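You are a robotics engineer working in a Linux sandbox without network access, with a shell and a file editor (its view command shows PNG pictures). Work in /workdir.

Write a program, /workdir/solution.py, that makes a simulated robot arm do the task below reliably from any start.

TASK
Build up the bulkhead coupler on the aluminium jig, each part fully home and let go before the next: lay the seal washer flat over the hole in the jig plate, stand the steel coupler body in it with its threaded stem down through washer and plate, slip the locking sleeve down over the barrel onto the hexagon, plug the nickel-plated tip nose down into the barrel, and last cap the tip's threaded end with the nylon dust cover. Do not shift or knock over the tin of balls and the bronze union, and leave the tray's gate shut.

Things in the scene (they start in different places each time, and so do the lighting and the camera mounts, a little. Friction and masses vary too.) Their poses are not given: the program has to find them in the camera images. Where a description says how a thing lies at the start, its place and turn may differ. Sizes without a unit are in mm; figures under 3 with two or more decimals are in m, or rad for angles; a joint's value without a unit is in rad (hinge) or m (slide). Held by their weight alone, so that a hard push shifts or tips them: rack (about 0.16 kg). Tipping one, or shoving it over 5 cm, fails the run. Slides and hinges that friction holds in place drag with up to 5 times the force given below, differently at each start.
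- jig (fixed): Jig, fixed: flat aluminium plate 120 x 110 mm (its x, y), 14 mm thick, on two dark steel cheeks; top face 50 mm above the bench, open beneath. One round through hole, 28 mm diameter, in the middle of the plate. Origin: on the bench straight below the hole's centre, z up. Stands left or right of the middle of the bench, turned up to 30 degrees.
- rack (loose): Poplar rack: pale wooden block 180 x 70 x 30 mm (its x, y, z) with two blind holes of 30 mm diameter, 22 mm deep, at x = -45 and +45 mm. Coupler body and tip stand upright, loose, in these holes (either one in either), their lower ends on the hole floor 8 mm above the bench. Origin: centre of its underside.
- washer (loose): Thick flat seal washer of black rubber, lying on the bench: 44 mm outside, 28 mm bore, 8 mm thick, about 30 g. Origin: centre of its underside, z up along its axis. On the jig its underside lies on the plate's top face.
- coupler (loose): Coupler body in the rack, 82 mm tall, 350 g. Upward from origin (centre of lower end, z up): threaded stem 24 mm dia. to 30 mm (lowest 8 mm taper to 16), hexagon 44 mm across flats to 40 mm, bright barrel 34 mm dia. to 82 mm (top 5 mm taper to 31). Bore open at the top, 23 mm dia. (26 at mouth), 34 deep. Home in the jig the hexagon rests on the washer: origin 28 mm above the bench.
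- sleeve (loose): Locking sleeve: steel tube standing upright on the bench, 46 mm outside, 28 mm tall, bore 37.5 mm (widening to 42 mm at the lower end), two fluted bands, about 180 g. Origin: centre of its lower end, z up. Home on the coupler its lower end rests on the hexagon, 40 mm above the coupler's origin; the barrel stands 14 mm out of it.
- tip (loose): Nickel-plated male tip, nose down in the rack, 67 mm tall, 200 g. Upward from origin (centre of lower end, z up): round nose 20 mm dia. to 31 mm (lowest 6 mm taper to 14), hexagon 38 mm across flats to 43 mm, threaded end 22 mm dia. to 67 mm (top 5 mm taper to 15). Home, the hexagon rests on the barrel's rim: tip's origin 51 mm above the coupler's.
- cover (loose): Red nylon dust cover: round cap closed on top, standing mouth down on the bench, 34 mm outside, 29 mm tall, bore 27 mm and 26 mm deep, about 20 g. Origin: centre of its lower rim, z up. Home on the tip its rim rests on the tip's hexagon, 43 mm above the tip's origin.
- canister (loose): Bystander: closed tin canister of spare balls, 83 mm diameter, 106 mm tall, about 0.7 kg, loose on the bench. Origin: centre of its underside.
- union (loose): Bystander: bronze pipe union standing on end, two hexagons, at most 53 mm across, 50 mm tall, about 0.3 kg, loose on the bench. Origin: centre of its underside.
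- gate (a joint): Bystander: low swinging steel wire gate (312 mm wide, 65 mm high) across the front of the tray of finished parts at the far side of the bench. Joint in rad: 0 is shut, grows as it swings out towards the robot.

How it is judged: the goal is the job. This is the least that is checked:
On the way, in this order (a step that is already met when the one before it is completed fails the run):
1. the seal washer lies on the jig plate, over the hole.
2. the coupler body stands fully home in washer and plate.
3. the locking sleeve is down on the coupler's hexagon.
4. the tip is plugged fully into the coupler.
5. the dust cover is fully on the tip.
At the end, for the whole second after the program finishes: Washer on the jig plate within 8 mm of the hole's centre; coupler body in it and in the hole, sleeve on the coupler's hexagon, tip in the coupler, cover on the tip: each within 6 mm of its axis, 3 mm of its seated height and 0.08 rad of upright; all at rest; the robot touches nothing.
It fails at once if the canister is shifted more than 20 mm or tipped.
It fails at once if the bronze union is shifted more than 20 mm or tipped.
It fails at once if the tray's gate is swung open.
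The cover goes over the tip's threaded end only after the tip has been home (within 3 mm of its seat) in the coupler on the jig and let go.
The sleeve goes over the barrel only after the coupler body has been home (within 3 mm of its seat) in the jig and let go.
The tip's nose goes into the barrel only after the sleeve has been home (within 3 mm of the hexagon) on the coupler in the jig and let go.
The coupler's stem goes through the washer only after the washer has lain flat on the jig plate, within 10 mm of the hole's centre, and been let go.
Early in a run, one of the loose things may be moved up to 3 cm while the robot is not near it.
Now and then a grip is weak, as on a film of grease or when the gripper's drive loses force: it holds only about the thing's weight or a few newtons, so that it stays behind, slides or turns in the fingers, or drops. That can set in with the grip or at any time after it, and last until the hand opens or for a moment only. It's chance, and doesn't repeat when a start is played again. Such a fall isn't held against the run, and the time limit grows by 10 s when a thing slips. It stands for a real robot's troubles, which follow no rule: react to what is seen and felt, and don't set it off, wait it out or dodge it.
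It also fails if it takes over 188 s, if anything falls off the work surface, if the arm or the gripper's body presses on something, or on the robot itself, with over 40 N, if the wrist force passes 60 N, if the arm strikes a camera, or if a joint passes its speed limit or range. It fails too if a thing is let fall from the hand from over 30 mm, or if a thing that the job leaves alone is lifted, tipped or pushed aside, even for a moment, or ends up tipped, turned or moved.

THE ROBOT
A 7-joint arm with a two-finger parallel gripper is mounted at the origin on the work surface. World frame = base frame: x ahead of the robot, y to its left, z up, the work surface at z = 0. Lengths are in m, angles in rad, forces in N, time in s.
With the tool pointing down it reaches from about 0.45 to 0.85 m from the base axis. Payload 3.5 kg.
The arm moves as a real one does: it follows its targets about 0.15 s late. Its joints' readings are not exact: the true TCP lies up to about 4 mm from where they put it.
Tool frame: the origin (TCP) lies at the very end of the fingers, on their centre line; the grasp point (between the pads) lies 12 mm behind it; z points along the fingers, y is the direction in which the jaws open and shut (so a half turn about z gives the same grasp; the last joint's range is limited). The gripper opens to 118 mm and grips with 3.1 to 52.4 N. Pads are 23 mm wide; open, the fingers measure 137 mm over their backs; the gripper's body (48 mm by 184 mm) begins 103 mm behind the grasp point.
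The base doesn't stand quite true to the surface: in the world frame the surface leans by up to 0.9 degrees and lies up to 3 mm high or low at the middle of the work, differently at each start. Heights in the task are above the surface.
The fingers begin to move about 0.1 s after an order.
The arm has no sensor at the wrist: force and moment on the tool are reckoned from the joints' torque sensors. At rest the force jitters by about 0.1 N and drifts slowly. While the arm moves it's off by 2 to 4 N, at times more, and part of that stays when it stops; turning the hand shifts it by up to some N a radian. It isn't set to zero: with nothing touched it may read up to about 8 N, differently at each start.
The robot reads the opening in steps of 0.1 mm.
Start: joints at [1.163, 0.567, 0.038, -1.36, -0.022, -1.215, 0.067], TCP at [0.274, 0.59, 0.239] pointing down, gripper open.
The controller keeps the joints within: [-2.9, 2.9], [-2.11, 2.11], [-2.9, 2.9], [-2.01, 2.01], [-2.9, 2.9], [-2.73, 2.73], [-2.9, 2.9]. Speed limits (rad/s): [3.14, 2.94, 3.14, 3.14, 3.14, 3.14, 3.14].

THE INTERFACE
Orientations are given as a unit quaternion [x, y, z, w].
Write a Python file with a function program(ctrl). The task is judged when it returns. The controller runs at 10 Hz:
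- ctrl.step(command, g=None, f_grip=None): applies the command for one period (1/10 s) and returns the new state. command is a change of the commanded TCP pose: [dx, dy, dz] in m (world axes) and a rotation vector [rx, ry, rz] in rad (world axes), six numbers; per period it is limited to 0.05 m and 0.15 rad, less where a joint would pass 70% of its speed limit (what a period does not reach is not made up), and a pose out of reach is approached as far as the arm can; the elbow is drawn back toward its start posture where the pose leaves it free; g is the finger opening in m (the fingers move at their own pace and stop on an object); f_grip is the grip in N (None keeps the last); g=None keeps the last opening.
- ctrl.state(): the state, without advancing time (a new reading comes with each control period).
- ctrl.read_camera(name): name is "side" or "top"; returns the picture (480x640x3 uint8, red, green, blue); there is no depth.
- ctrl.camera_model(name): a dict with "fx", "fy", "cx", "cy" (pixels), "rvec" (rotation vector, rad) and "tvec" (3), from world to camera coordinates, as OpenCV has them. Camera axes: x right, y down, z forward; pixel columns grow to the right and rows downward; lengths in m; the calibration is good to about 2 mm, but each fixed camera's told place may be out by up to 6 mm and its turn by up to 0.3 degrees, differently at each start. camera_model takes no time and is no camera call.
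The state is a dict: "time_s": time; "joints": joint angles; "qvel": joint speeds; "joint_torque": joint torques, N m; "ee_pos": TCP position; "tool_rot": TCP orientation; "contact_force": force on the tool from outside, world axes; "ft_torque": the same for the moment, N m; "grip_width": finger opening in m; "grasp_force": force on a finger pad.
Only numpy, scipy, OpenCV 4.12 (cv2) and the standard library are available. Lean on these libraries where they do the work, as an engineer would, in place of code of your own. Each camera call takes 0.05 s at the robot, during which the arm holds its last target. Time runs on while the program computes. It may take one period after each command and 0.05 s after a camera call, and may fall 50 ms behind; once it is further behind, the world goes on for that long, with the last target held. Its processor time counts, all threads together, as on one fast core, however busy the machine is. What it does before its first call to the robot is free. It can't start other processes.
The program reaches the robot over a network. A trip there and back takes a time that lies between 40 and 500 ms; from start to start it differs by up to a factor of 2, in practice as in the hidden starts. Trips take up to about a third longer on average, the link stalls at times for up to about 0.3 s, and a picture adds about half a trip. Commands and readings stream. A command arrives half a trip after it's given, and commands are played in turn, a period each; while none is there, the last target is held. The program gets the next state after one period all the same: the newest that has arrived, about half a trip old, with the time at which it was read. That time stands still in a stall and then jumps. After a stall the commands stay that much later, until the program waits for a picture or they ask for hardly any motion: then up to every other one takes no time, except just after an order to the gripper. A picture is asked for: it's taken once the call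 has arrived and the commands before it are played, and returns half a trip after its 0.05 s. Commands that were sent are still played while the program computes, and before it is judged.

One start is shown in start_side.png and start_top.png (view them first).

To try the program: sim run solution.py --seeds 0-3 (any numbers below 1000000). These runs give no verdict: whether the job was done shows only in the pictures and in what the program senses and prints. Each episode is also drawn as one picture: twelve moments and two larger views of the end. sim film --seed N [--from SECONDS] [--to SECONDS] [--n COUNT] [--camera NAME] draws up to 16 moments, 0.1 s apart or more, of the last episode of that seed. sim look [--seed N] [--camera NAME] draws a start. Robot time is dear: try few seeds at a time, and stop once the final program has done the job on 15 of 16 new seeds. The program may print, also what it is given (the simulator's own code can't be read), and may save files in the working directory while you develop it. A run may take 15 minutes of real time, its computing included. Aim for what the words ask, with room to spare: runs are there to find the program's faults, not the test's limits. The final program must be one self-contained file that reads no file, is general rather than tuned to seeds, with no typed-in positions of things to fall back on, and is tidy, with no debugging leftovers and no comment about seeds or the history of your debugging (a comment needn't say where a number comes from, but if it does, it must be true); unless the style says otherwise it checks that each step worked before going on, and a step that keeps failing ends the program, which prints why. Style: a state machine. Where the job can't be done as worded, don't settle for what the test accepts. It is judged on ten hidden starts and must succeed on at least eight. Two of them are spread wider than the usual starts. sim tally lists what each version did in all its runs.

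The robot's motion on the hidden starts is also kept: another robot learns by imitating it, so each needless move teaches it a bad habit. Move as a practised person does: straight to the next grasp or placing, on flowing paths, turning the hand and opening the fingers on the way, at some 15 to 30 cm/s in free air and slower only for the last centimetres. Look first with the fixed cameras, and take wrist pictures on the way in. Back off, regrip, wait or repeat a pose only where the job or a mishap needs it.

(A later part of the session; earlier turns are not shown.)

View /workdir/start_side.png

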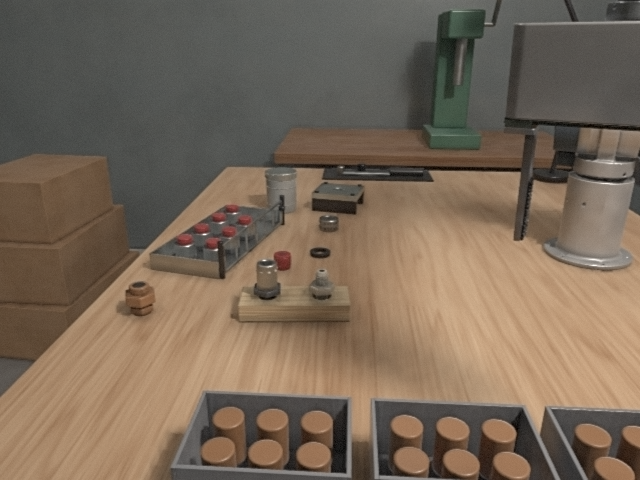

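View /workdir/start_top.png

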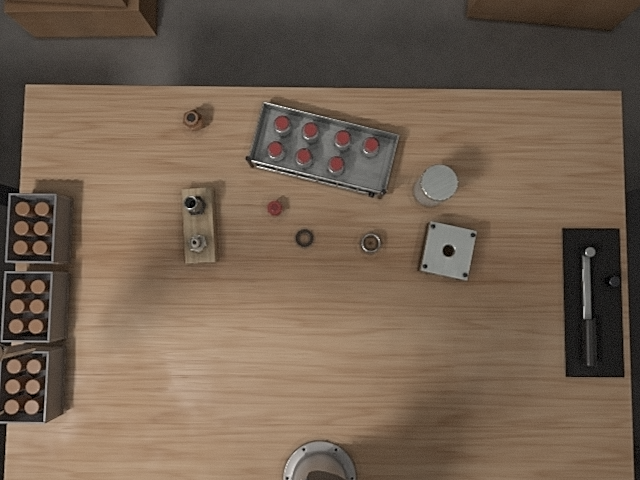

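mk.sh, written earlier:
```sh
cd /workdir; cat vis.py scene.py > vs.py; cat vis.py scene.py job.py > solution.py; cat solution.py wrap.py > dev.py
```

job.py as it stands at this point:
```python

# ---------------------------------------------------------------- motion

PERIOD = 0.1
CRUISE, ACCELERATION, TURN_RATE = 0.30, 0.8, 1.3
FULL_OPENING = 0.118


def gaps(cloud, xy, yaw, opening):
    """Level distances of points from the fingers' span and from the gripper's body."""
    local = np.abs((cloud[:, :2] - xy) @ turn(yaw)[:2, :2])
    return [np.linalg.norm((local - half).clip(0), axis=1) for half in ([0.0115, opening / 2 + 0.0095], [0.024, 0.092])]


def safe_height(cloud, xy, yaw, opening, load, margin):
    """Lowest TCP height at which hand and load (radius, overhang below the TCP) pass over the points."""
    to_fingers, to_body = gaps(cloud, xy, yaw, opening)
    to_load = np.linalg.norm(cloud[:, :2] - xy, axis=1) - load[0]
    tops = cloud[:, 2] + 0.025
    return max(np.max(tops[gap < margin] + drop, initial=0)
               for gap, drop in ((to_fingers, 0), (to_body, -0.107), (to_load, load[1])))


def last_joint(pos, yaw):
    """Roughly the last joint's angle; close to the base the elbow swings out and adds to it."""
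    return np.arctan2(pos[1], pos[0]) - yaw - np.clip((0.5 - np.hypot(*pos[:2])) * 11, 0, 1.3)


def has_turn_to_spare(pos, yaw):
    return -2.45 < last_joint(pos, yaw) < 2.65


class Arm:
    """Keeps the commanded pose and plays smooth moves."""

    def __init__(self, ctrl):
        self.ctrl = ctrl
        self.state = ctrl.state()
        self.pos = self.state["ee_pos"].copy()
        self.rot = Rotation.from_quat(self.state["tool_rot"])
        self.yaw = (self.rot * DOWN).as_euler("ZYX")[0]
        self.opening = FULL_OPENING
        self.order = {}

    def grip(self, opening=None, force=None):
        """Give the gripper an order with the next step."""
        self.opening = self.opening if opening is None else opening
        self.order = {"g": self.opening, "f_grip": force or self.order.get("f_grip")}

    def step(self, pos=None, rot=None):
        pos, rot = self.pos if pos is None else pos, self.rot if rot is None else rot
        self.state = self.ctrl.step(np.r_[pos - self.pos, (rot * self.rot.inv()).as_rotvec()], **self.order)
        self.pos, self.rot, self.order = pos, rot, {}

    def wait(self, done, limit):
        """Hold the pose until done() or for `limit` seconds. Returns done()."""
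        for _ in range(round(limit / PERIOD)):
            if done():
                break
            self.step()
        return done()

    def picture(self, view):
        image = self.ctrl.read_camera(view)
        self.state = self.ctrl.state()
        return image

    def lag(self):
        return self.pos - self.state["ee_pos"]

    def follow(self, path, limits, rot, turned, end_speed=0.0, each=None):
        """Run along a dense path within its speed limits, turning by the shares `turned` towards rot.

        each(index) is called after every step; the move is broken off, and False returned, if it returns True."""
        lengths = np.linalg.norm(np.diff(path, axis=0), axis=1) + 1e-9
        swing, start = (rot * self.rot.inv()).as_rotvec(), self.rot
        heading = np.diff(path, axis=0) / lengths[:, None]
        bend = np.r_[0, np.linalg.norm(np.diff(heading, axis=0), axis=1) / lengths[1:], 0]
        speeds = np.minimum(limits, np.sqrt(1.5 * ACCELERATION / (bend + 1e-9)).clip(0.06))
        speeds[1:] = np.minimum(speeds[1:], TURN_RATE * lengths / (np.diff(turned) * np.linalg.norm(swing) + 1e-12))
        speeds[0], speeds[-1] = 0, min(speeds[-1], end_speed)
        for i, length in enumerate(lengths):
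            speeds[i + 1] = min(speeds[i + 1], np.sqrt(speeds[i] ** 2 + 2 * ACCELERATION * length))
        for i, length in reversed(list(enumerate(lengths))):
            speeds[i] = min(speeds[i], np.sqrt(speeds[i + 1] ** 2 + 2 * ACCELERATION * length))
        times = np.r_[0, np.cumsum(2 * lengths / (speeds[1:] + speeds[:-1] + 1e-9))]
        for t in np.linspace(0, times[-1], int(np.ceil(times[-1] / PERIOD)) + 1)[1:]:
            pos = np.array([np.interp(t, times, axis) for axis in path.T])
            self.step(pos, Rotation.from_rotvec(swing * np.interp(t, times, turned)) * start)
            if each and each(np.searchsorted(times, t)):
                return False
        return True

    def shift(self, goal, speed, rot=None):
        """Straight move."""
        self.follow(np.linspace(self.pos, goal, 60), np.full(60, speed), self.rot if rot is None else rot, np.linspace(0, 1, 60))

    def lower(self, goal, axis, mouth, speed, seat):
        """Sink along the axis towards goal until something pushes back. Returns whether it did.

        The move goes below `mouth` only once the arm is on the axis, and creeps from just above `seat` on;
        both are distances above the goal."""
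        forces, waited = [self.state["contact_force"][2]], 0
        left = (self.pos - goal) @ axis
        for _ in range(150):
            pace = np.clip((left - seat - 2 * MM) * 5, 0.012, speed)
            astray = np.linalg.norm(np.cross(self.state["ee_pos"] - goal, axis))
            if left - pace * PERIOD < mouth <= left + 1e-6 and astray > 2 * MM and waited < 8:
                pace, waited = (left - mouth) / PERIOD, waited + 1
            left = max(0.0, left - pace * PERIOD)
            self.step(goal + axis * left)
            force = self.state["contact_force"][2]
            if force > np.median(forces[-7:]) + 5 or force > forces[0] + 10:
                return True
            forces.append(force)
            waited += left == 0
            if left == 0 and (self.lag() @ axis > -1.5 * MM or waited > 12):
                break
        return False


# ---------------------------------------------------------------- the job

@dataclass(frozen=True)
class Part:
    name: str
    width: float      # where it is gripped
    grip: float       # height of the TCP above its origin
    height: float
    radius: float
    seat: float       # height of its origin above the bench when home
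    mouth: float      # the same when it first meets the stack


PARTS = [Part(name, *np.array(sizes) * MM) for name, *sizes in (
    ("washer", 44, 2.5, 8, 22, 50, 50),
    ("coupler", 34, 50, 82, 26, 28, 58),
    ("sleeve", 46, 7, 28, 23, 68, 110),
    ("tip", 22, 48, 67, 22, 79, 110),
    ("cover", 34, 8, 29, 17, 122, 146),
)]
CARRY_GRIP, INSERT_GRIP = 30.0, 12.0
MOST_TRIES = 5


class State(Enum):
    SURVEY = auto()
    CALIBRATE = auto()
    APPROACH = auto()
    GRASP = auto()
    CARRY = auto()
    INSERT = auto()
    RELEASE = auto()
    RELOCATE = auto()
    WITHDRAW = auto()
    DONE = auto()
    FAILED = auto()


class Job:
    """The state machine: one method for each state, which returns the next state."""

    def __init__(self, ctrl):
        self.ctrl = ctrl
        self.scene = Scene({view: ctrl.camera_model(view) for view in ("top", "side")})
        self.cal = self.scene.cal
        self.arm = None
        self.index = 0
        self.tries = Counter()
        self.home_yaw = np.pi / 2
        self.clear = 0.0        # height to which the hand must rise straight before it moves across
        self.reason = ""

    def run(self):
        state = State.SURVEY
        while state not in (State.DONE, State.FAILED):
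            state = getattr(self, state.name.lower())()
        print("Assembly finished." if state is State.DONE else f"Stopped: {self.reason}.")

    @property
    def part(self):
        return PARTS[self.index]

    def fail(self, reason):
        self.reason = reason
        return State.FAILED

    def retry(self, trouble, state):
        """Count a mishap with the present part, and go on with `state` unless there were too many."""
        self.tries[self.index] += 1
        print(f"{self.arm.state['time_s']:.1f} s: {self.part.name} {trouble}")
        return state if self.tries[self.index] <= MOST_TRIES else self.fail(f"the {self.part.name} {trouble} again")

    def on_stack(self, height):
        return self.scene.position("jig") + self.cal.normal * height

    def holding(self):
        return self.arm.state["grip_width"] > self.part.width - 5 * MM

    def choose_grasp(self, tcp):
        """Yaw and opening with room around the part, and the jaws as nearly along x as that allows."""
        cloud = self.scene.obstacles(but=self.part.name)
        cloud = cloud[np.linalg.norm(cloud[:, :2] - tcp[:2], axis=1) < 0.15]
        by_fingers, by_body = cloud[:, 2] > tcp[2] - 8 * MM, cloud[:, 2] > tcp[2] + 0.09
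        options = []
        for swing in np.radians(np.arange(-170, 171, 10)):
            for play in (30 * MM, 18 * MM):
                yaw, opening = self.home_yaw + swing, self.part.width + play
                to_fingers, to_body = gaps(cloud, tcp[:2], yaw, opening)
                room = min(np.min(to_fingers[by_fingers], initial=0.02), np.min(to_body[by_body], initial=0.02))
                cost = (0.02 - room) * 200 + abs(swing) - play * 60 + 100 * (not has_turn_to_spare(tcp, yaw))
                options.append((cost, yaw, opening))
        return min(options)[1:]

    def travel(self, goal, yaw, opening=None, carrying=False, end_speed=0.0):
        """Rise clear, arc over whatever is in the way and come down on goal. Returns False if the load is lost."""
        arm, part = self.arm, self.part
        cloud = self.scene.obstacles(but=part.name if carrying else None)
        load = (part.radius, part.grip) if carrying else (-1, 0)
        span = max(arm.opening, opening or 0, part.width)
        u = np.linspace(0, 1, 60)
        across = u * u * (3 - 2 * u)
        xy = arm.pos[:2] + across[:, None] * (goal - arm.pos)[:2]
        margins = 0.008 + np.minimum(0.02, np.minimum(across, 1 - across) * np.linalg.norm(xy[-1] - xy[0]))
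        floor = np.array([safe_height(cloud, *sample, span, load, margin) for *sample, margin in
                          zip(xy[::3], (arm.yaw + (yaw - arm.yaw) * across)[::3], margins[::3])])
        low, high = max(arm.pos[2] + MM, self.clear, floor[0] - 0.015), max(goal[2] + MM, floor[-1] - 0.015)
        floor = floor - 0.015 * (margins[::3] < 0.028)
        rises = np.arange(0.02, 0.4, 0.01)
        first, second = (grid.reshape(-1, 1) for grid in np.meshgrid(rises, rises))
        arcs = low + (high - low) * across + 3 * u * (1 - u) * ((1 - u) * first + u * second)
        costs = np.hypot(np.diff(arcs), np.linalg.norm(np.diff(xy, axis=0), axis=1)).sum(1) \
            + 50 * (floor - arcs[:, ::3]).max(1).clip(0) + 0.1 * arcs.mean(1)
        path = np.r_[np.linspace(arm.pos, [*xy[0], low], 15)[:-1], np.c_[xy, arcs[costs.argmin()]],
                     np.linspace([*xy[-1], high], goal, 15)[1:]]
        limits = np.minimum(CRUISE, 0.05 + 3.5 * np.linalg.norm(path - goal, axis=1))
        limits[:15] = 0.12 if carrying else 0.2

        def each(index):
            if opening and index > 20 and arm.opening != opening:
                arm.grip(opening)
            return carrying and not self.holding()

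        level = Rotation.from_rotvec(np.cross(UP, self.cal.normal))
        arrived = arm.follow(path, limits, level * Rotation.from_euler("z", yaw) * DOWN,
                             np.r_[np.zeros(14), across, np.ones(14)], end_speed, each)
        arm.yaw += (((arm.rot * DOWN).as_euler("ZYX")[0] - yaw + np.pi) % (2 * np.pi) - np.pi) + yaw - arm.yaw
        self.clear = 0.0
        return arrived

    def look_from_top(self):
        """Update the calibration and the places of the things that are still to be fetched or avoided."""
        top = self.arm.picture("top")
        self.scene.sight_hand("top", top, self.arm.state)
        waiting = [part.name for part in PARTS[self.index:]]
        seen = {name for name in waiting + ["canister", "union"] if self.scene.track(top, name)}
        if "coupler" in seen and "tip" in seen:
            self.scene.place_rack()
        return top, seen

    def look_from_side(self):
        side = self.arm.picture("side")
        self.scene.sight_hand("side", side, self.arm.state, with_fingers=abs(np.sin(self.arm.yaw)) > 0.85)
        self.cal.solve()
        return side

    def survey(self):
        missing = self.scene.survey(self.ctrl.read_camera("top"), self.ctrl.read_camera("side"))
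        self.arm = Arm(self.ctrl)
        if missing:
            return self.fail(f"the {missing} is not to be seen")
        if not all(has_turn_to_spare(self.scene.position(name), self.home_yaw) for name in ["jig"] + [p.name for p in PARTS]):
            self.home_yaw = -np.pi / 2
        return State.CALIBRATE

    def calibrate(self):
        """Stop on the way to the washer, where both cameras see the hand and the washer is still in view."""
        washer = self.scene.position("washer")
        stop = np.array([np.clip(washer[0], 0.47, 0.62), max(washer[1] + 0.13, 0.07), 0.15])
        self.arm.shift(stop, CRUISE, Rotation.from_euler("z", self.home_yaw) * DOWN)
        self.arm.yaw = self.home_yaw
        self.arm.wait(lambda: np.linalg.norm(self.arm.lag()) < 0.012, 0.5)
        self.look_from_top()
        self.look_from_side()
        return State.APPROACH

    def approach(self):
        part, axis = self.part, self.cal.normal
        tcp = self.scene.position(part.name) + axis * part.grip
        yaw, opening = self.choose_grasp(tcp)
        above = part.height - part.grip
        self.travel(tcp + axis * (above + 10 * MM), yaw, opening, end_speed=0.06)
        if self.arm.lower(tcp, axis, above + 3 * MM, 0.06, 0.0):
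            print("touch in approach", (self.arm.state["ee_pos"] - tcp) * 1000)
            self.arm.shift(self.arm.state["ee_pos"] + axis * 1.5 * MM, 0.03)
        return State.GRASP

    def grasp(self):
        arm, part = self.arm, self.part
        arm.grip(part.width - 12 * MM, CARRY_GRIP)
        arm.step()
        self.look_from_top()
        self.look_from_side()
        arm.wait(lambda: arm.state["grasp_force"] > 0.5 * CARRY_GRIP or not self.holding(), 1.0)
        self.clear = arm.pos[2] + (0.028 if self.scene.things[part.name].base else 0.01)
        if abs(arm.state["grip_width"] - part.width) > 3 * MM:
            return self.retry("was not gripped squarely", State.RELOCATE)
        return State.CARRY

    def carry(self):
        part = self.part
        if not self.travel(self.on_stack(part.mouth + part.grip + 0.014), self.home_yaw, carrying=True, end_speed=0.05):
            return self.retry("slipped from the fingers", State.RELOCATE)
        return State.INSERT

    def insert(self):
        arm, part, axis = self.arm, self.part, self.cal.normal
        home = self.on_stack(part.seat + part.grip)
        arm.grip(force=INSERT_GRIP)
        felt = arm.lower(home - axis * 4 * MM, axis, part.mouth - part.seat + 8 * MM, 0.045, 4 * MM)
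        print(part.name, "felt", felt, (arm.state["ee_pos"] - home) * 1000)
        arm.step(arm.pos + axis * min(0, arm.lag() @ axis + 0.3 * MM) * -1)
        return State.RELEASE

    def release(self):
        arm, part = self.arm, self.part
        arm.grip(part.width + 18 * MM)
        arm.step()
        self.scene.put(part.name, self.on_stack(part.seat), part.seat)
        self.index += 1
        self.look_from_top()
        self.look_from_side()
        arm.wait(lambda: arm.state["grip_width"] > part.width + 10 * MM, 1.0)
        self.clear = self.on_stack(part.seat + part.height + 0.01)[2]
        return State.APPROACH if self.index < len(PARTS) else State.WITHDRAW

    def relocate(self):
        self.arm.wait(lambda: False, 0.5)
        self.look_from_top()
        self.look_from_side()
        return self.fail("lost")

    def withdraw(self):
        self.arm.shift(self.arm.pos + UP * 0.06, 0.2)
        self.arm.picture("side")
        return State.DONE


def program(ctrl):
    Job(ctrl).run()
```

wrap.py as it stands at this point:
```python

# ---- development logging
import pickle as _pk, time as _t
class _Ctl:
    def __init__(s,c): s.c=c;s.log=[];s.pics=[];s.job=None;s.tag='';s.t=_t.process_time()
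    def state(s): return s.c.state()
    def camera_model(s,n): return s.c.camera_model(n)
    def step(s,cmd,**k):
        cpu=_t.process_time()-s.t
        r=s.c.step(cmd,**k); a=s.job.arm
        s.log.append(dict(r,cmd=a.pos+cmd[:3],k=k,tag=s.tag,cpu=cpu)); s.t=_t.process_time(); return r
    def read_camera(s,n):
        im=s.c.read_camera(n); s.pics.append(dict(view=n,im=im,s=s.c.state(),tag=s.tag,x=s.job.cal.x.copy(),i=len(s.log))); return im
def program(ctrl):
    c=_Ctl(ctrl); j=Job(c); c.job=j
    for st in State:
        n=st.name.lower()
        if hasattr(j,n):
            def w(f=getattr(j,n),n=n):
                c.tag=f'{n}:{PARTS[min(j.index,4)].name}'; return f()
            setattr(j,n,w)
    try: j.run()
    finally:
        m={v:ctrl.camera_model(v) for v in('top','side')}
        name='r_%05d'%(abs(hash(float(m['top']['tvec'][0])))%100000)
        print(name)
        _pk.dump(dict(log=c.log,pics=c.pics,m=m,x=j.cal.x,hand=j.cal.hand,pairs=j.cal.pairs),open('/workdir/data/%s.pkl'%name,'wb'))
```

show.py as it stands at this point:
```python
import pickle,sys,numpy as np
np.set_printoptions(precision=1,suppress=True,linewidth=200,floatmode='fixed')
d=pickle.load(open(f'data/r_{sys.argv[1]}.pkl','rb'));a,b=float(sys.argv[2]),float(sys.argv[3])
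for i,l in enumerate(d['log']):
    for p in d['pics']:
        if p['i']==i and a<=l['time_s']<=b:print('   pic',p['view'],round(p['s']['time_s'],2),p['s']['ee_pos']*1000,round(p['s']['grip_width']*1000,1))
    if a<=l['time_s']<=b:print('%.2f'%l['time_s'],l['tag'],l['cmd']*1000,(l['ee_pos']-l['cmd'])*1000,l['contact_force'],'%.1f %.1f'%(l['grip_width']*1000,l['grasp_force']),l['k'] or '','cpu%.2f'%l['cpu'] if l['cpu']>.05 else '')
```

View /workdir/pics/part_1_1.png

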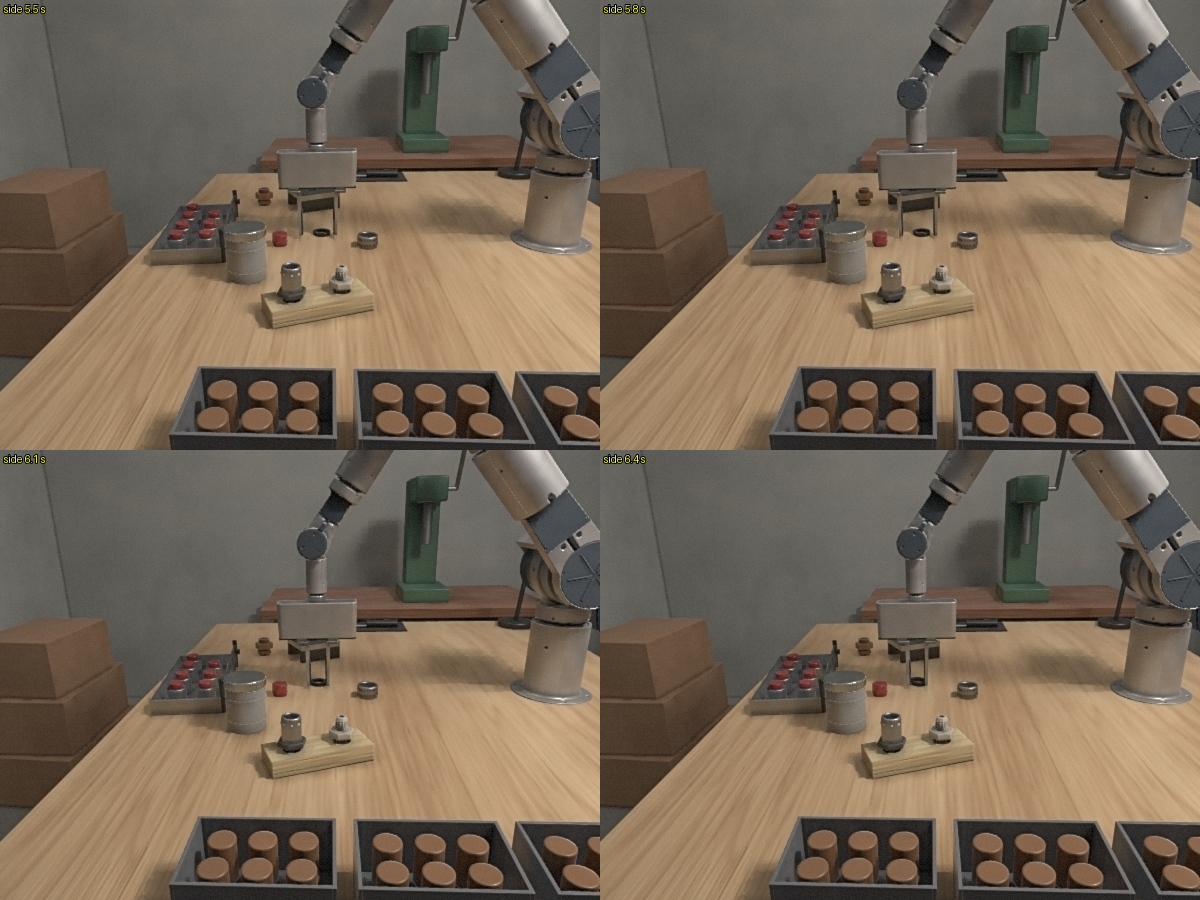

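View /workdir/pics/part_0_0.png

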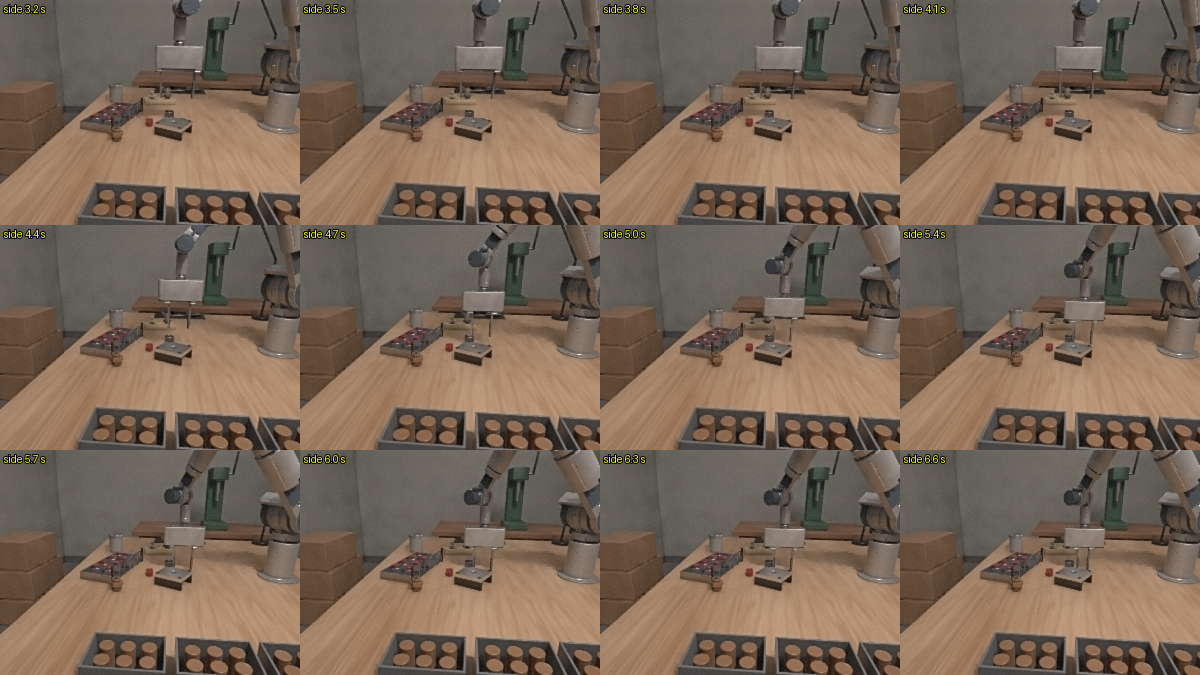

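```bash
cd /workdir; cat > strip.py <<'E'
import sys,subprocess,cv2,numpy as np
seed,cam=sys.argv[1:3];t0,t1,n=map(float,sys.argv[3:6]);x0,y0,x1,y1=map(int,sys.argv[6:10])
ts=np.linspace(t0,t1,int(n));out=[]
for i in range(0,len(ts),4):
    f=subprocess.run(f'sim film --seed {seed} --from {ts[i]} --to {ts[i+3]} --n 4 --camera {cam}',shell=True,capture_output=True,text=True).stdout.split()[-1]
    im=cv2.imread(f);r=[]
    for k in range(4):
        z=cv2.resize(im[k//2*450:k//2*450+450,k%2*600:k%2*600+600],(640,480))[y0:y1,x0:x1];z=cv2.resize(z,(400,int(400*(y1-y0)/(x1-x0))),interpolation=cv2.INTER_CUBIC)
        cv2.putText(z,'%.1f'%ts[i+k],(2,14),0,.5,(0,255,255));r.append(z)
    out.append(np.hstack(r))
cv2.imwrite(sys.argv[10] if len(sys.argv)>10 else 'z.png',np.vstack(out))
E
python3 strip.py 1 side 1.9 6.4 16 270 210 410 280; python3 strip.py 0 top 2.9 5.0 8 270 250 410 340 z0.png
```

View /workdir/z.png

View /workdir/z0.png

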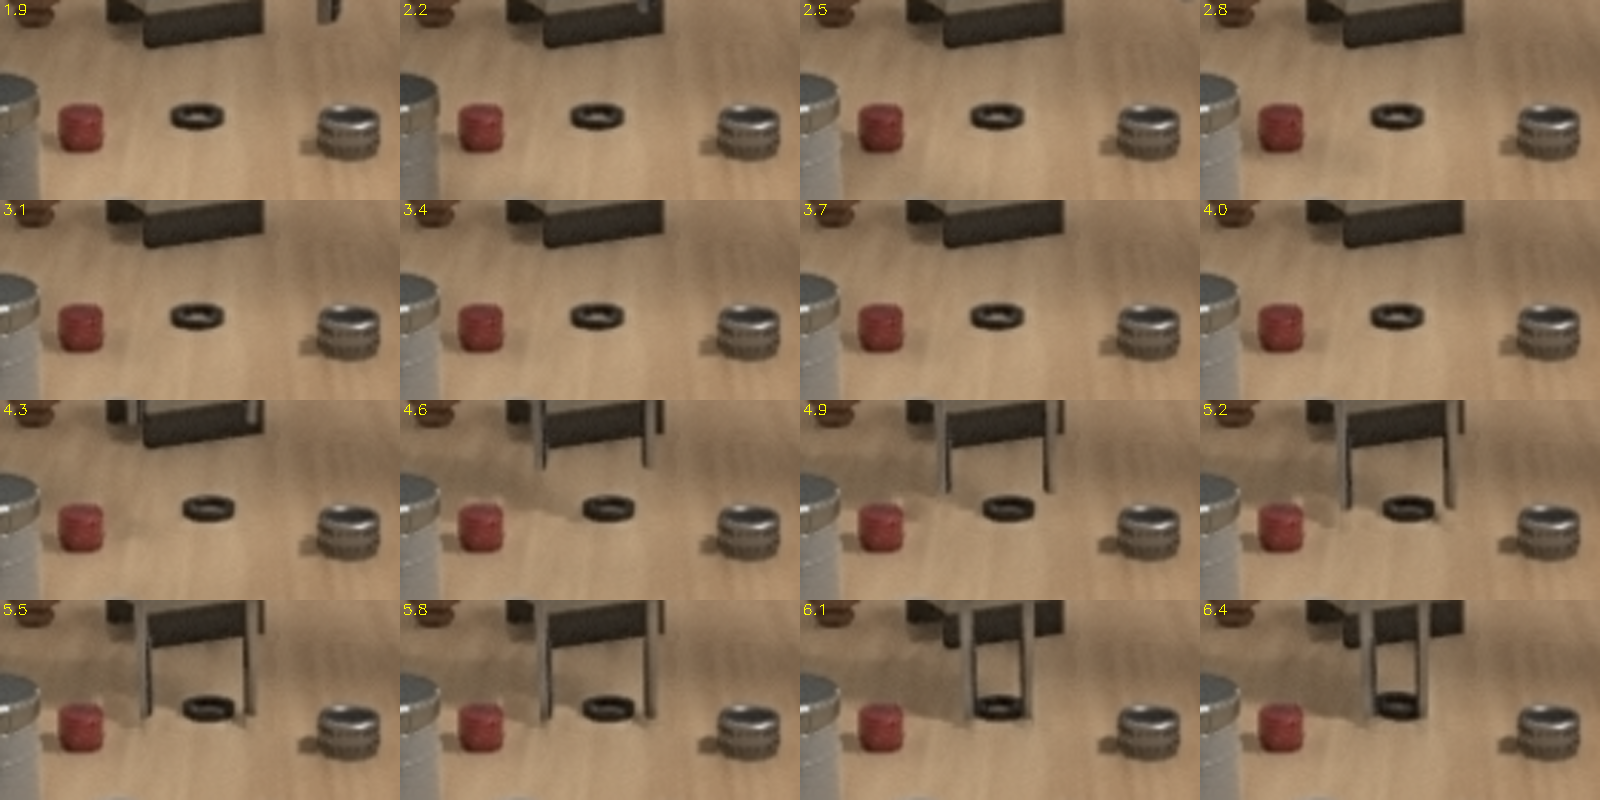

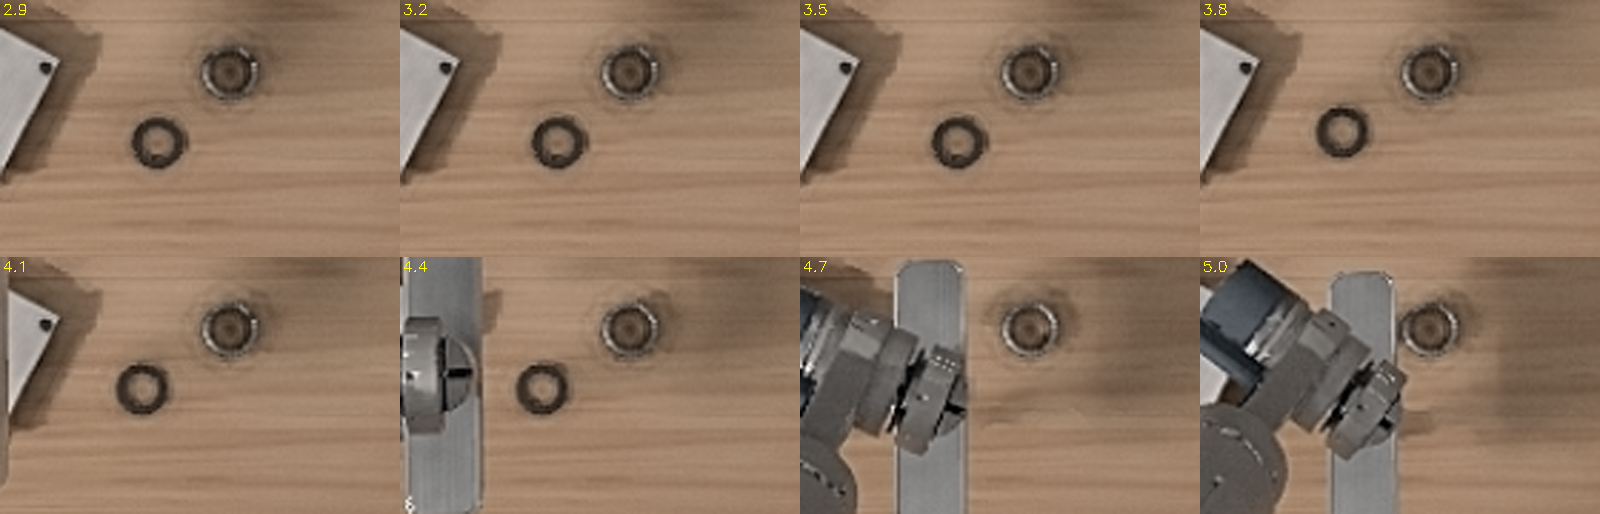

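```bash
cd /workdir; cat > job.py <<'E'

# ---------------------------------------------------------------- motion

PERIOD = 0.1
CRUISE, ACCELERATION, TURN_RATE = 0.30, 0.8, 1.3
FULL_OPENING = 0.118


def gaps(cloud, xy, yaw, opening):
    """Level distances of points from the fingers' span and from the gripper's body."""
    local = np.abs((cloud[:, :2] - xy) @ turn(yaw)[:2, :2])
    return [np.linalg.norm((local - half).clip(0), axis=1) for half in ([0.0115, opening / 2 + 0.0095], [0.024, 0.092])]


def skim_height(cloud, xy, yaw, opening, margin, load=(-1, 0)):
    """TCP height at which the hand or its load (radius, overhang below the TCP) would just graze the points."""
    to_fingers, to_body = gaps(cloud, xy, yaw, opening)
    to_load = np.linalg.norm(cloud[:, :2] - xy, axis=1) - load[0]
    return max(np.max(cloud[gap < margin, 2] + drop, initial=-1)
               for gap, drop in ((to_fingers, 0), (to_body, -0.107), (to_load, load[1])))


def has_turn_to_spare(pos, yaw):
    """Whether the last joint stays well within range; close to the base the elbow swings out and adds to it."""
    return -2.45 < np.arctan2(pos[1], pos[0]) - yaw - np.clip((0.5 - np.hypot(*pos[:2])) * 11, 0, 1.3) < 2.65


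def bezier(u, a, b, c, d):
    return (1 - u) ** 3 * a + 3 * u * (1 - u) * ((1 - u) * b + u * c) + u ** 3 * d


def orientation(angles):
    """Tool orientation for the angles: lean about x and y (with the bench), and yaw."""
    return Rotation.from_rotvec([*angles[:2], 0]) * Rotation.from_euler("z", angles[2]) * DOWN


class Arm:
    """Keeps the commanded pose and plays smooth moves."""

    def __init__(self, ctrl):
        self.ctrl = ctrl
        self.state = ctrl.state()
        self.pos = self.state["ee_pos"].copy()
        self.rot = Rotation.from_quat(self.state["tool_rot"])
        self.angles = np.array([0, 0, (self.rot * DOWN).as_euler("ZYX")[0]])
        self.opening = FULL_OPENING
        self.order = {}

    @property
    def yaw(self):
        return self.angles[2]

    def grip(self, opening=None, force=None):
        """Give the gripper an order with the next step."""
        self.opening = self.opening if opening is None else opening
        self.order = {"g": self.opening, "f_grip": force or self.order.get("f_grip")}

    def step(self, pos=None, angles=None):
        pos, angles = self.pos if pos is None else pos, self.angles if angles is None else angles
        rot = orientation(angles)
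        self.state = self.ctrl.step(np.r_[pos - self.pos, (rot * self.rot.inv()).as_rotvec()], **self.order)
        self.pos, self.rot, self.angles, self.order = pos, rot, angles, {}

    def wait(self, done, limit):
        """Hold the pose until done() or for `limit` seconds. Returns done()."""
        for _ in range(round(limit / PERIOD)):
            if done():
                break
            self.step()
        return done()

    def picture(self, view):
        image = self.ctrl.read_camera(view)
        self.state = self.ctrl.state()
        return image

    def lag(self):
        return self.pos - self.state["ee_pos"]

    def follow(self, path, limits, angles, end_speed=0.0, each=None):
        """Run along a dense path of positions and angles within its speed limits.

        each(index) is called after every step; the move is broken off, and False returned, if it returns True."""
        lengths = np.linalg.norm(np.diff(path, axis=0), axis=1) + 1e-9
        heading = np.diff(path, axis=0) / lengths[:, None]
        bend = np.r_[0, np.linalg.norm(np.diff(heading, axis=0), axis=1) / lengths[1:], 0]
        speeds = np.minimum(limits, np.sqrt(1.5 * ACCELERATION / (bend + 1e-9)).clip(0.06))
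        speeds[1:] = np.minimum(speeds[1:], TURN_RATE * lengths / (np.linalg.norm(np.diff(angles, axis=0), axis=1) + 1e-12))
        speeds[0], speeds[-1] = 0, min(speeds[-1], end_speed)
        for i, length in enumerate(lengths):
            speeds[i + 1] = min(speeds[i + 1], np.sqrt(speeds[i] ** 2 + 2 * ACCELERATION * length))
        for i, length in reversed(list(enumerate(lengths))):
            speeds[i] = min(speeds[i], np.sqrt(speeds[i + 1] ** 2 + 2 * ACCELERATION * length))
        times = np.r_[0, np.cumsum(2 * lengths / (speeds[1:] + speeds[:-1] + 1e-9))]
        for t in np.linspace(0, times[-1], int(np.ceil(times[-1] / PERIOD)) + 1)[1:]:
            pose = np.array([np.interp(t, times, column) for column in np.c_[path, angles].T])
            self.step(pose[:3], pose[3:])
            if each and each(np.searchsorted(times, t)):
                return False
        return True

    def shift(self, goal, speed):
        """Straight move."""
        self.follow(np.linspace(self.pos, goal, 30), np.full(30, speed), np.tile(self.angles, (30, 1)))

    def lower(self, goal, axis, speed, creep=0.0, mouth=0.0):
        """Sink along the axis to goal. Stops, eases off and returns True if something pushes back.

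        The last `creep` is taken slowly, and the last `mouth` only once the arm is on the axis."""
        forces, waited = [self.state["contact_force"][2]], 0
        left = (self.pos - goal) @ axis
        while waited < 14 and (left > 0 or self.lag() @ axis < -(1.5 if creep else 6) * MM):
            stride = np.clip((left - creep) * 5 + 0.012, 0.012 if creep else 0.03, speed) * PERIOD
            astray = np.linalg.norm(np.cross(self.state["ee_pos"] - goal, axis)) > 2.5 * MM
            if astray and waited < 8 and left - stride < mouth <= left + 1e-6:
                stride = left - mouth
            waited += min(stride, left) < 1e-6
            left = max(0.0, left - stride)
            self.step(goal + axis * left)
            force = self.state["contact_force"][2]
            if force > np.median(forces[-7:]) + 5 or force > forces[0] + 10:
                self.step(self.pos - axis * min(0, self.lag() @ axis))
                return True
            forces.append(force)
        return False


# ---------------------------------------------------------------- the job

@dataclass(frozen=True)
class Part:
    name: str
    width: float      # where it is gripped
    grip: float       # height of the TCP above its origin
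    height: float
    radius: float
    seat: float       # height of its origin above the bench when home
    mouth: float      # the same when it first meets the stack


PARTS = [Part(name, *np.array(sizes) * MM) for name, *sizes in (
    ("washer", 44, 2.5, 8, 22, 50, 50),
    ("coupler", 34, 50, 82, 26, 28, 58),
    ("sleeve", 46, 7, 28, 23, 68, 110),
    ("tip", 22, 48, 67, 22, 79, 110),
    ("cover", 34, 8, 29, 17, 122, 146),
)]
LIGHT_GRIP, FIRM_GRIP = 10.0, 25.0
MOST_TRIES = 5


class State(Enum):
    SURVEY = auto()
    INSPECT = auto()
    APPROACH = auto()
    GRASP = auto()
    CARRY = auto()
    INSERT = auto()
    RELEASE = auto()
    RELOCATE = auto()
    WITHDRAW = auto()
    DONE = auto()
    FAILED = auto()


class Job:
    """The state machine: one method for each state, which returns the next state."""

    def __init__(self, ctrl):
        self.ctrl = ctrl
        self.scene = Scene({view: ctrl.camera_model(view) for view in ("top", "side")})
        self.cal = self.scene.cal
        self.arm = None
        self.index = 0
        self.tries = Counter()
        self.home_yaw = np.pi / 2
        self.clear = None       # height to which the hand must rise straight before it moves across
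        self.reason = ""

    def run(self):
        state = State.SURVEY
        while state not in (State.DONE, State.FAILED):
            state = getattr(self, state.name.lower())()
        print("Assembly finished." if state is State.DONE else f"Stopped: {self.reason}.")

    @property
    def part(self):
        return PARTS[self.index]

    def fail(self, reason):
        self.reason = reason
        return State.FAILED

    def retry(self, trouble, state):
        """Count a mishap with the present part, and go on with `state` unless there were too many."""
        self.tries[self.index] += 1
        print(f"{self.arm.state['time_s']:.1f} s: {self.part.name} {trouble}")
        return state if self.tries[self.index] <= MOST_TRIES else self.fail(f"the {self.part.name} {trouble} again")

    def on_stack(self, height):
        return self.scene.position("jig") + self.cal.normal * height

    def holding(self):
        return self.arm.state["grip_width"] > self.part.width - 5 * MM

    def choose_grasp(self, tcp):
        """Yaw and opening with room around the part, and the jaws as nearly along x as that allows."""
        cloud = self.scene.obstacles(but=self.part.name)
        cloud = cloud[np.linalg.norm(cloud[:, :2] - tcp[:2], axis=1) < 0.15]
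        by_fingers, by_body = cloud[:, 2] > tcp[2] - 8 * MM, cloud[:, 2] > tcp[2] + 0.09
        options = []
        for swing in np.radians(np.arange(-170, 171, 10)):
            for play in (30 * MM, 18 * MM):
                yaw, opening = self.home_yaw + swing, self.part.width + play
                to_fingers, to_body = gaps(cloud, tcp[:2], yaw, opening)
                room = min(np.min(to_fingers[by_fingers], initial=0.016), np.min(to_body[by_body], initial=0.016))
                cost = (0.016 - room) * 200 + abs(swing) - play * 60 + 100 * (not has_turn_to_spare(tcp, yaw))
                options.append((cost, yaw, opening))
        return min(options)[1:]

    def travel(self, goal, yaw, opening=None, carrying=False, end_speed=0.0):
        """Rise clear if need be, and arc over whatever is in the way to goal. Returns False if the load is lost.

        With an end speed, the hand arrives from straight above and is still sinking."""
        arm, part = self.arm, self.part
        cloud = self.scene.obstacles(but=part.name if carrying else None)
        load = (part.radius, part.grip) if carrying else (-1, 0)
        span = part.width if carrying else max(arm.opening, opening or 0)
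        u = np.linspace(0, 1, 61)
        across = bezier(u, 0, 0 if self.clear else 1 / 3, 1 if end_speed else 2 / 3, 1)
        xy = arm.pos[:2] + across[:, None] * (goal - arm.pos)[:2]
        angles = arm.angles + bezier(u, 0, 0, 1, 1)[:, None] * (np.r_[np.cross(UP, self.cal.normal)[:2], yaw] - arm.angles)
        # The margins shrink towards both ends, where the hand is slow and close to things on purpose.
        room = (np.minimum(across, 1 - across) * np.linalg.norm(xy[-1] - xy[0]) / 0.04).clip(max=1)
        floor = np.array([skim_height(cloud, xy[i], angles[i, 2], opening if opening and i > 40 else span,
                                      0.006 + 0.02 * room[i], load) + 0.008 + 0.02 * room[i] for i in range(0, 61, 3)])
        low, high = max(arm.pos[2], self.clear or floor[0]), max(goal[2], floor[-1])
        first, second = (grid.reshape(-1, 1) for grid in np.meshgrid(
            np.arange(0.02 if self.clear else -0.08, 0.36, 0.01), np.arange(0.02 if end_speed else -0.08, 0.36, 0.01)))
        arcs = bezier(u, low, low + first, high + second, high)
        costs = np.hypot(np.diff(arcs), np.linalg.norm(np.diff(xy, axis=0), axis=1)).sum(1) \
            + 50 * (floor - arcs[:, ::3]).max(1).clip(0)
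        rise, sink = (np.arange(0, height, 2 * MM) for height in (low - arm.pos[2] - MM, high - goal[2] - MM))
        path = np.r_[arm.pos + np.outer(rise, UP), np.c_[xy, arcs[costs.argmin()]], goal + np.outer(sink[::-1], UP)]
        limits = np.minimum(CRUISE, 0.07 + 4 * np.linalg.norm(path - goal, axis=1)) if end_speed else np.full(len(path), CRUISE)
        limits[:len(rise)] = 0.12 if carrying else 0.2

        def each(index):
            if opening and index > len(rise) + 5 and arm.opening != opening:
                arm.grip(opening)
            return carrying and not self.holding()

        self.clear = None
        return arm.follow(path, limits, np.pad(angles, ((len(rise), len(sink)), (0, 0)), "edge"), end_speed, each)

    def viewpoint(self, target, slack):
        """TCP position left of a target from which the wrist leaves the top camera's view of it free."""
        eye, cloud = self.cal.cameras["top"].eye, self.scene.obstacles()
        stop = target + UP * 0.05
        for _ in range(2):
            sight = [target[1] + (eye - target)[1] * (stop[2] + rise) / eye[2] for rise in (0.12, 0.34)]
            stop[1] = max(sight[0] + 0.05, sight[1] + 0.06) + slack
            stop[2] = max(stop[2], skim_height(cloud, stop[:2], self.home_yaw, self.arm.opening, 0.025) + 0.03)
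        return stop

    def look_from_top(self):
        """Update the calibration and the places of the things that are still to be fetched or avoided."""
        top = self.arm.picture("top")
        self.scene.sight_hand("top", top, self.arm.state)
        waiting = [part.name for part in PARTS[self.index:]]
        old = {n: self.scene.position(n) for n in self.scene.things}
        seen = {name for name in waiting + ["canister", "union"] if self.scene.track(top, name)}
        for n in seen:
            if np.linalg.norm(old[n] - self.scene.position(n)) > 1e-4: print("  moved", n, round(self.arm.state["time_s"], 1), ((self.scene.position(n) - old[n]) * 1000).round(1))
        if "coupler" in seen and "tip" in seen:
            self.scene.place_rack()
        return top, seen

    def look_from_side(self):
        side = self.arm.picture("side")
        self.scene.sight_hand("side", side, self.arm.state, with_fingers=abs(np.sin(self.arm.yaw)) > 0.85)
        self.cal.solve()
        return side

    def survey(self):
        missing = self.scene.survey(self.ctrl.read_camera("top"), self.ctrl.read_camera("side"))
        self.arm = Arm(self.ctrl)
        if missing:
            return self.fail(f"the {missing} is not to be seen")
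        if not all(has_turn_to_spare(self.scene.position(name), self.home_yaw) for name in ["jig"] + [p.name for p in PARTS]):
            self.home_yaw = -np.pi / 2
        return State.INSPECT

    def inspect(self):
        """Stop just short of the part, where both cameras see the hand and the part is still in view."""
        self.arm.grip(self.part.width + 30 * MM)
        stop = self.viewpoint(self.scene.position(self.part.name), 0.012 + 0.04 * self.tries[self.index])
        print("view dist", np.linalg.norm(stop - self.scene.position(self.part.name)).round(3))
        self.travel(stop, self.home_yaw)
        self.arm.wait(lambda: np.linalg.norm(self.arm.lag()) < 0.012, 0.5)
        self.look_from_side()
        seen = self.look_from_top()[1]
        self.cal.solve()
        return State.APPROACH if self.part.name in seen else self.retry("is out of sight", State.INSPECT)

    def approach(self):
        part, axis = self.part, self.cal.normal
        tcp = self.scene.position(part.name) + axis * part.grip
        yaw, opening = self.choose_grasp(tcp)
        self.travel(tcp + axis * (part.height - part.grip + 10 * MM), yaw, opening, end_speed=0.07)
        if self.arm.lower(tcp, axis, 0.07, creep=2 * MM if part.name in ("washer", "tip") else 0):
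            print("touch in approach", (self.arm.state["ee_pos"] - tcp) * 1000)
            self.arm.step(self.arm.pos + axis * MM)
        return State.GRASP

    def grasp(self):
        arm, part = self.arm, self.part
        arm.grip(part.width - 10 * MM, LIGHT_GRIP)
        arm.step()
        self.look_from_top()
        self.look_from_side()
        arm.wait(lambda: arm.state["grasp_force"] > 0.5 * LIGHT_GRIP or not self.holding(), 1.0)
        self.clear = arm.pos[2] + (0.028 if self.scene.things[part.name].base else 0.01)
        if abs(arm.state["grip_width"] - part.width) > 3 * MM:
            return self.retry("was not gripped squarely", State.RELOCATE)
        arm.grip(force=FIRM_GRIP)
        return State.CARRY

    def carry(self):
        part = self.part
        if not self.travel(self.on_stack(part.mouth + part.grip + 0.014), self.home_yaw, carrying=True, end_speed=0.05):
            return self.retry("slipped from the fingers", State.RELOCATE)
        return State.INSERT

    def insert(self):
        arm, part, axis = self.arm, self.part, self.cal.normal
        home = self.on_stack(part.seat + part.grip)
        arm.grip(force=LIGHT_GRIP)
        felt = arm.lower(home - axis * 4 * MM, axis, 0.05, creep=6 * MM, mouth=part.mouth - part.seat + 8 * MM)
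        print(part.name, "felt", felt, ((arm.state["ee_pos"] - home) * 1000).round(1))
        return State.RELEASE

    def release(self):
        arm, part = self.arm, self.part
        arm.grip(part.width + 18 * MM)
        arm.step()
        self.scene.put(part.name, self.on_stack(part.seat), part.seat)
        self.index += 1
        self.look_from_top()
        self.look_from_side()
        arm.wait(lambda: arm.state["grip_width"] > part.width + 10 * MM, 1.0)
        self.clear = self.on_stack(part.seat + part.height + 0.01)[2]
        return State.APPROACH if self.index < len(PARTS) else State.WITHDRAW

    def relocate(self):
        self.arm.wait(lambda: False, 0.5)
        self.look_from_top()
        self.look_from_side()
        return self.fail("lost")

    def withdraw(self):
        self.arm.shift(self.arm.pos + UP * 0.06, 0.2)
        self.arm.picture("side")
        return State.DONE


def program(ctrl):
    Job(ctrl).run()
E
cat > wrap.py <<'E'

# ---- development logging
import pickle as _pk, time as _t
class _Ctl:
    def __init__(s,c):
        s.c=c;s.n=0;s.job=None;s.tag='';s.t=_t.process_time()
        m={v:c.camera_model(v) for v in('top','side')}
        name='%05d'%(abs(hash(float(m['top']['tvec'][0])))%100000);print('log',name)
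        s.f=open('/workdir/data/r_%s.pkl'%name,'wb');s.put('m',m)
    def put(s,k,v): _pk.dump((k,v),s.f);s.f.flush()
    def state(s): return s.c.state()
    def camera_model(s,n): return s.c.camera_model(n)
    def step(s,cmd,**k):
        cpu=_t.process_time()-s.t
        r=s.c.step(cmd,**k); a=s.job.arm; s.n+=1
        s.put('log',dict(r,cmd=a.pos+cmd[:3],k=k,tag=s.tag,cpu=cpu)); s.t=_t.process_time(); return r
    def read_camera(s,n):
        im=s.c.read_camera(n); s.put('pics',dict(view=n,im=im,s=s.c.state(),tag=s.tag,x=s.job.cal.x.copy(),i=s.n,things={k:dict(vars(t)) for k,t in s.job.scene.things.items()})); return im
def program(ctrl):
    c=_Ctl(ctrl); j=Job(c); c.job=j
    for st in State:
        n=st.name.lower()
        if hasattr(j,n):
            def w(f=getattr(j,n),n=n):
                c.tag=f'{n}:{PARTS[min(j.index,4)].name}'; return f()
            setattr(j,n,w)
    j.run()
    c.put('cal',dict(x=j.cal.x,hand=j.cal.hand,pairs=j.cal.pairs))
E
cat > ld.py <<'E'
import pickle
def load(n):
    f=open(n if '/' in n else f'data/r_{n}.pkl','rb');d=dict(log=[],pics=[])
    while 1:
        try:k,v=pickle.load(f)
        except Exception:return d
        if k in d:d[k].append(v)
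        else:d[k]=v
E
rm data/r_*; sed -i "s#^d=pickle.load(open(f'data/r_{sys.argv\[1\]}.pkl','rb'))#from ld import load;d=load(sys.argv[1])#" show.py pv.py; sh mk.sh; sim run dev.py --seeds 0-1
```

```text
seed 0: ran (40.98 s, 0.41 s of it while the program computed)
  peaks (forces smoothed over 0.04 s; joint_speed as a share of its limit): {'wrist_N': 22.01, 'joint_speed': 0.49}
  printed:
    log 57852
    view dist 0.11
      moved union 5.6 [-4.8  4.4  0.1]
    washer felt True [ 1.3  1.1 -0.6]
      moved union 8.2 [ 4.8 -4.4 -0.1]
      moved union 11.8 [-5.1  4.1  0.1]
    coupler felt False [ 0.2  0.2 -3.1]
      moved union 19.4 [ 4.5 -4.1 -0. ]
    sleeve felt True [0.3 0.1 1.6]
      moved union 27.5 [-4.2  4.1  0. ]
    tip felt True [ 0.3 -0.  -2.1]
    cover felt True [0.5 0.  0.4]
    Assembly finished.
seed 1: ran (40.33 s, 0.44 s of it while the program computed)
  peaks (forces smoothed over 0.04 s; joint_speed as a share of its limit): {'wrist_N': 20.77, 'joint_speed': 0.45}
  printed:
    log 01820
    view dist 0.094
    washer felt True [ 1.4  0.4 -0. ]
      moved coupler 12.6 [ 2.1 -0.6 -0. ]
    coupler felt True [ 0.2  0.1 -2. ]
    sleeve felt True [ 0.7 -0.6  3.1]
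      moved tip 25.0 [-1.2 -1.6  0. ]
    tip felt True [ 0.5 -0.9 -1.9]
    38.1 s: cover slipped from the fingers
    Stopped: lost.
seed 0 drawn, picture: /workdir/pics/film_18_0.png
seed 1 drawn, picture: /workdir/pics/film_18_1.png
2 run
```

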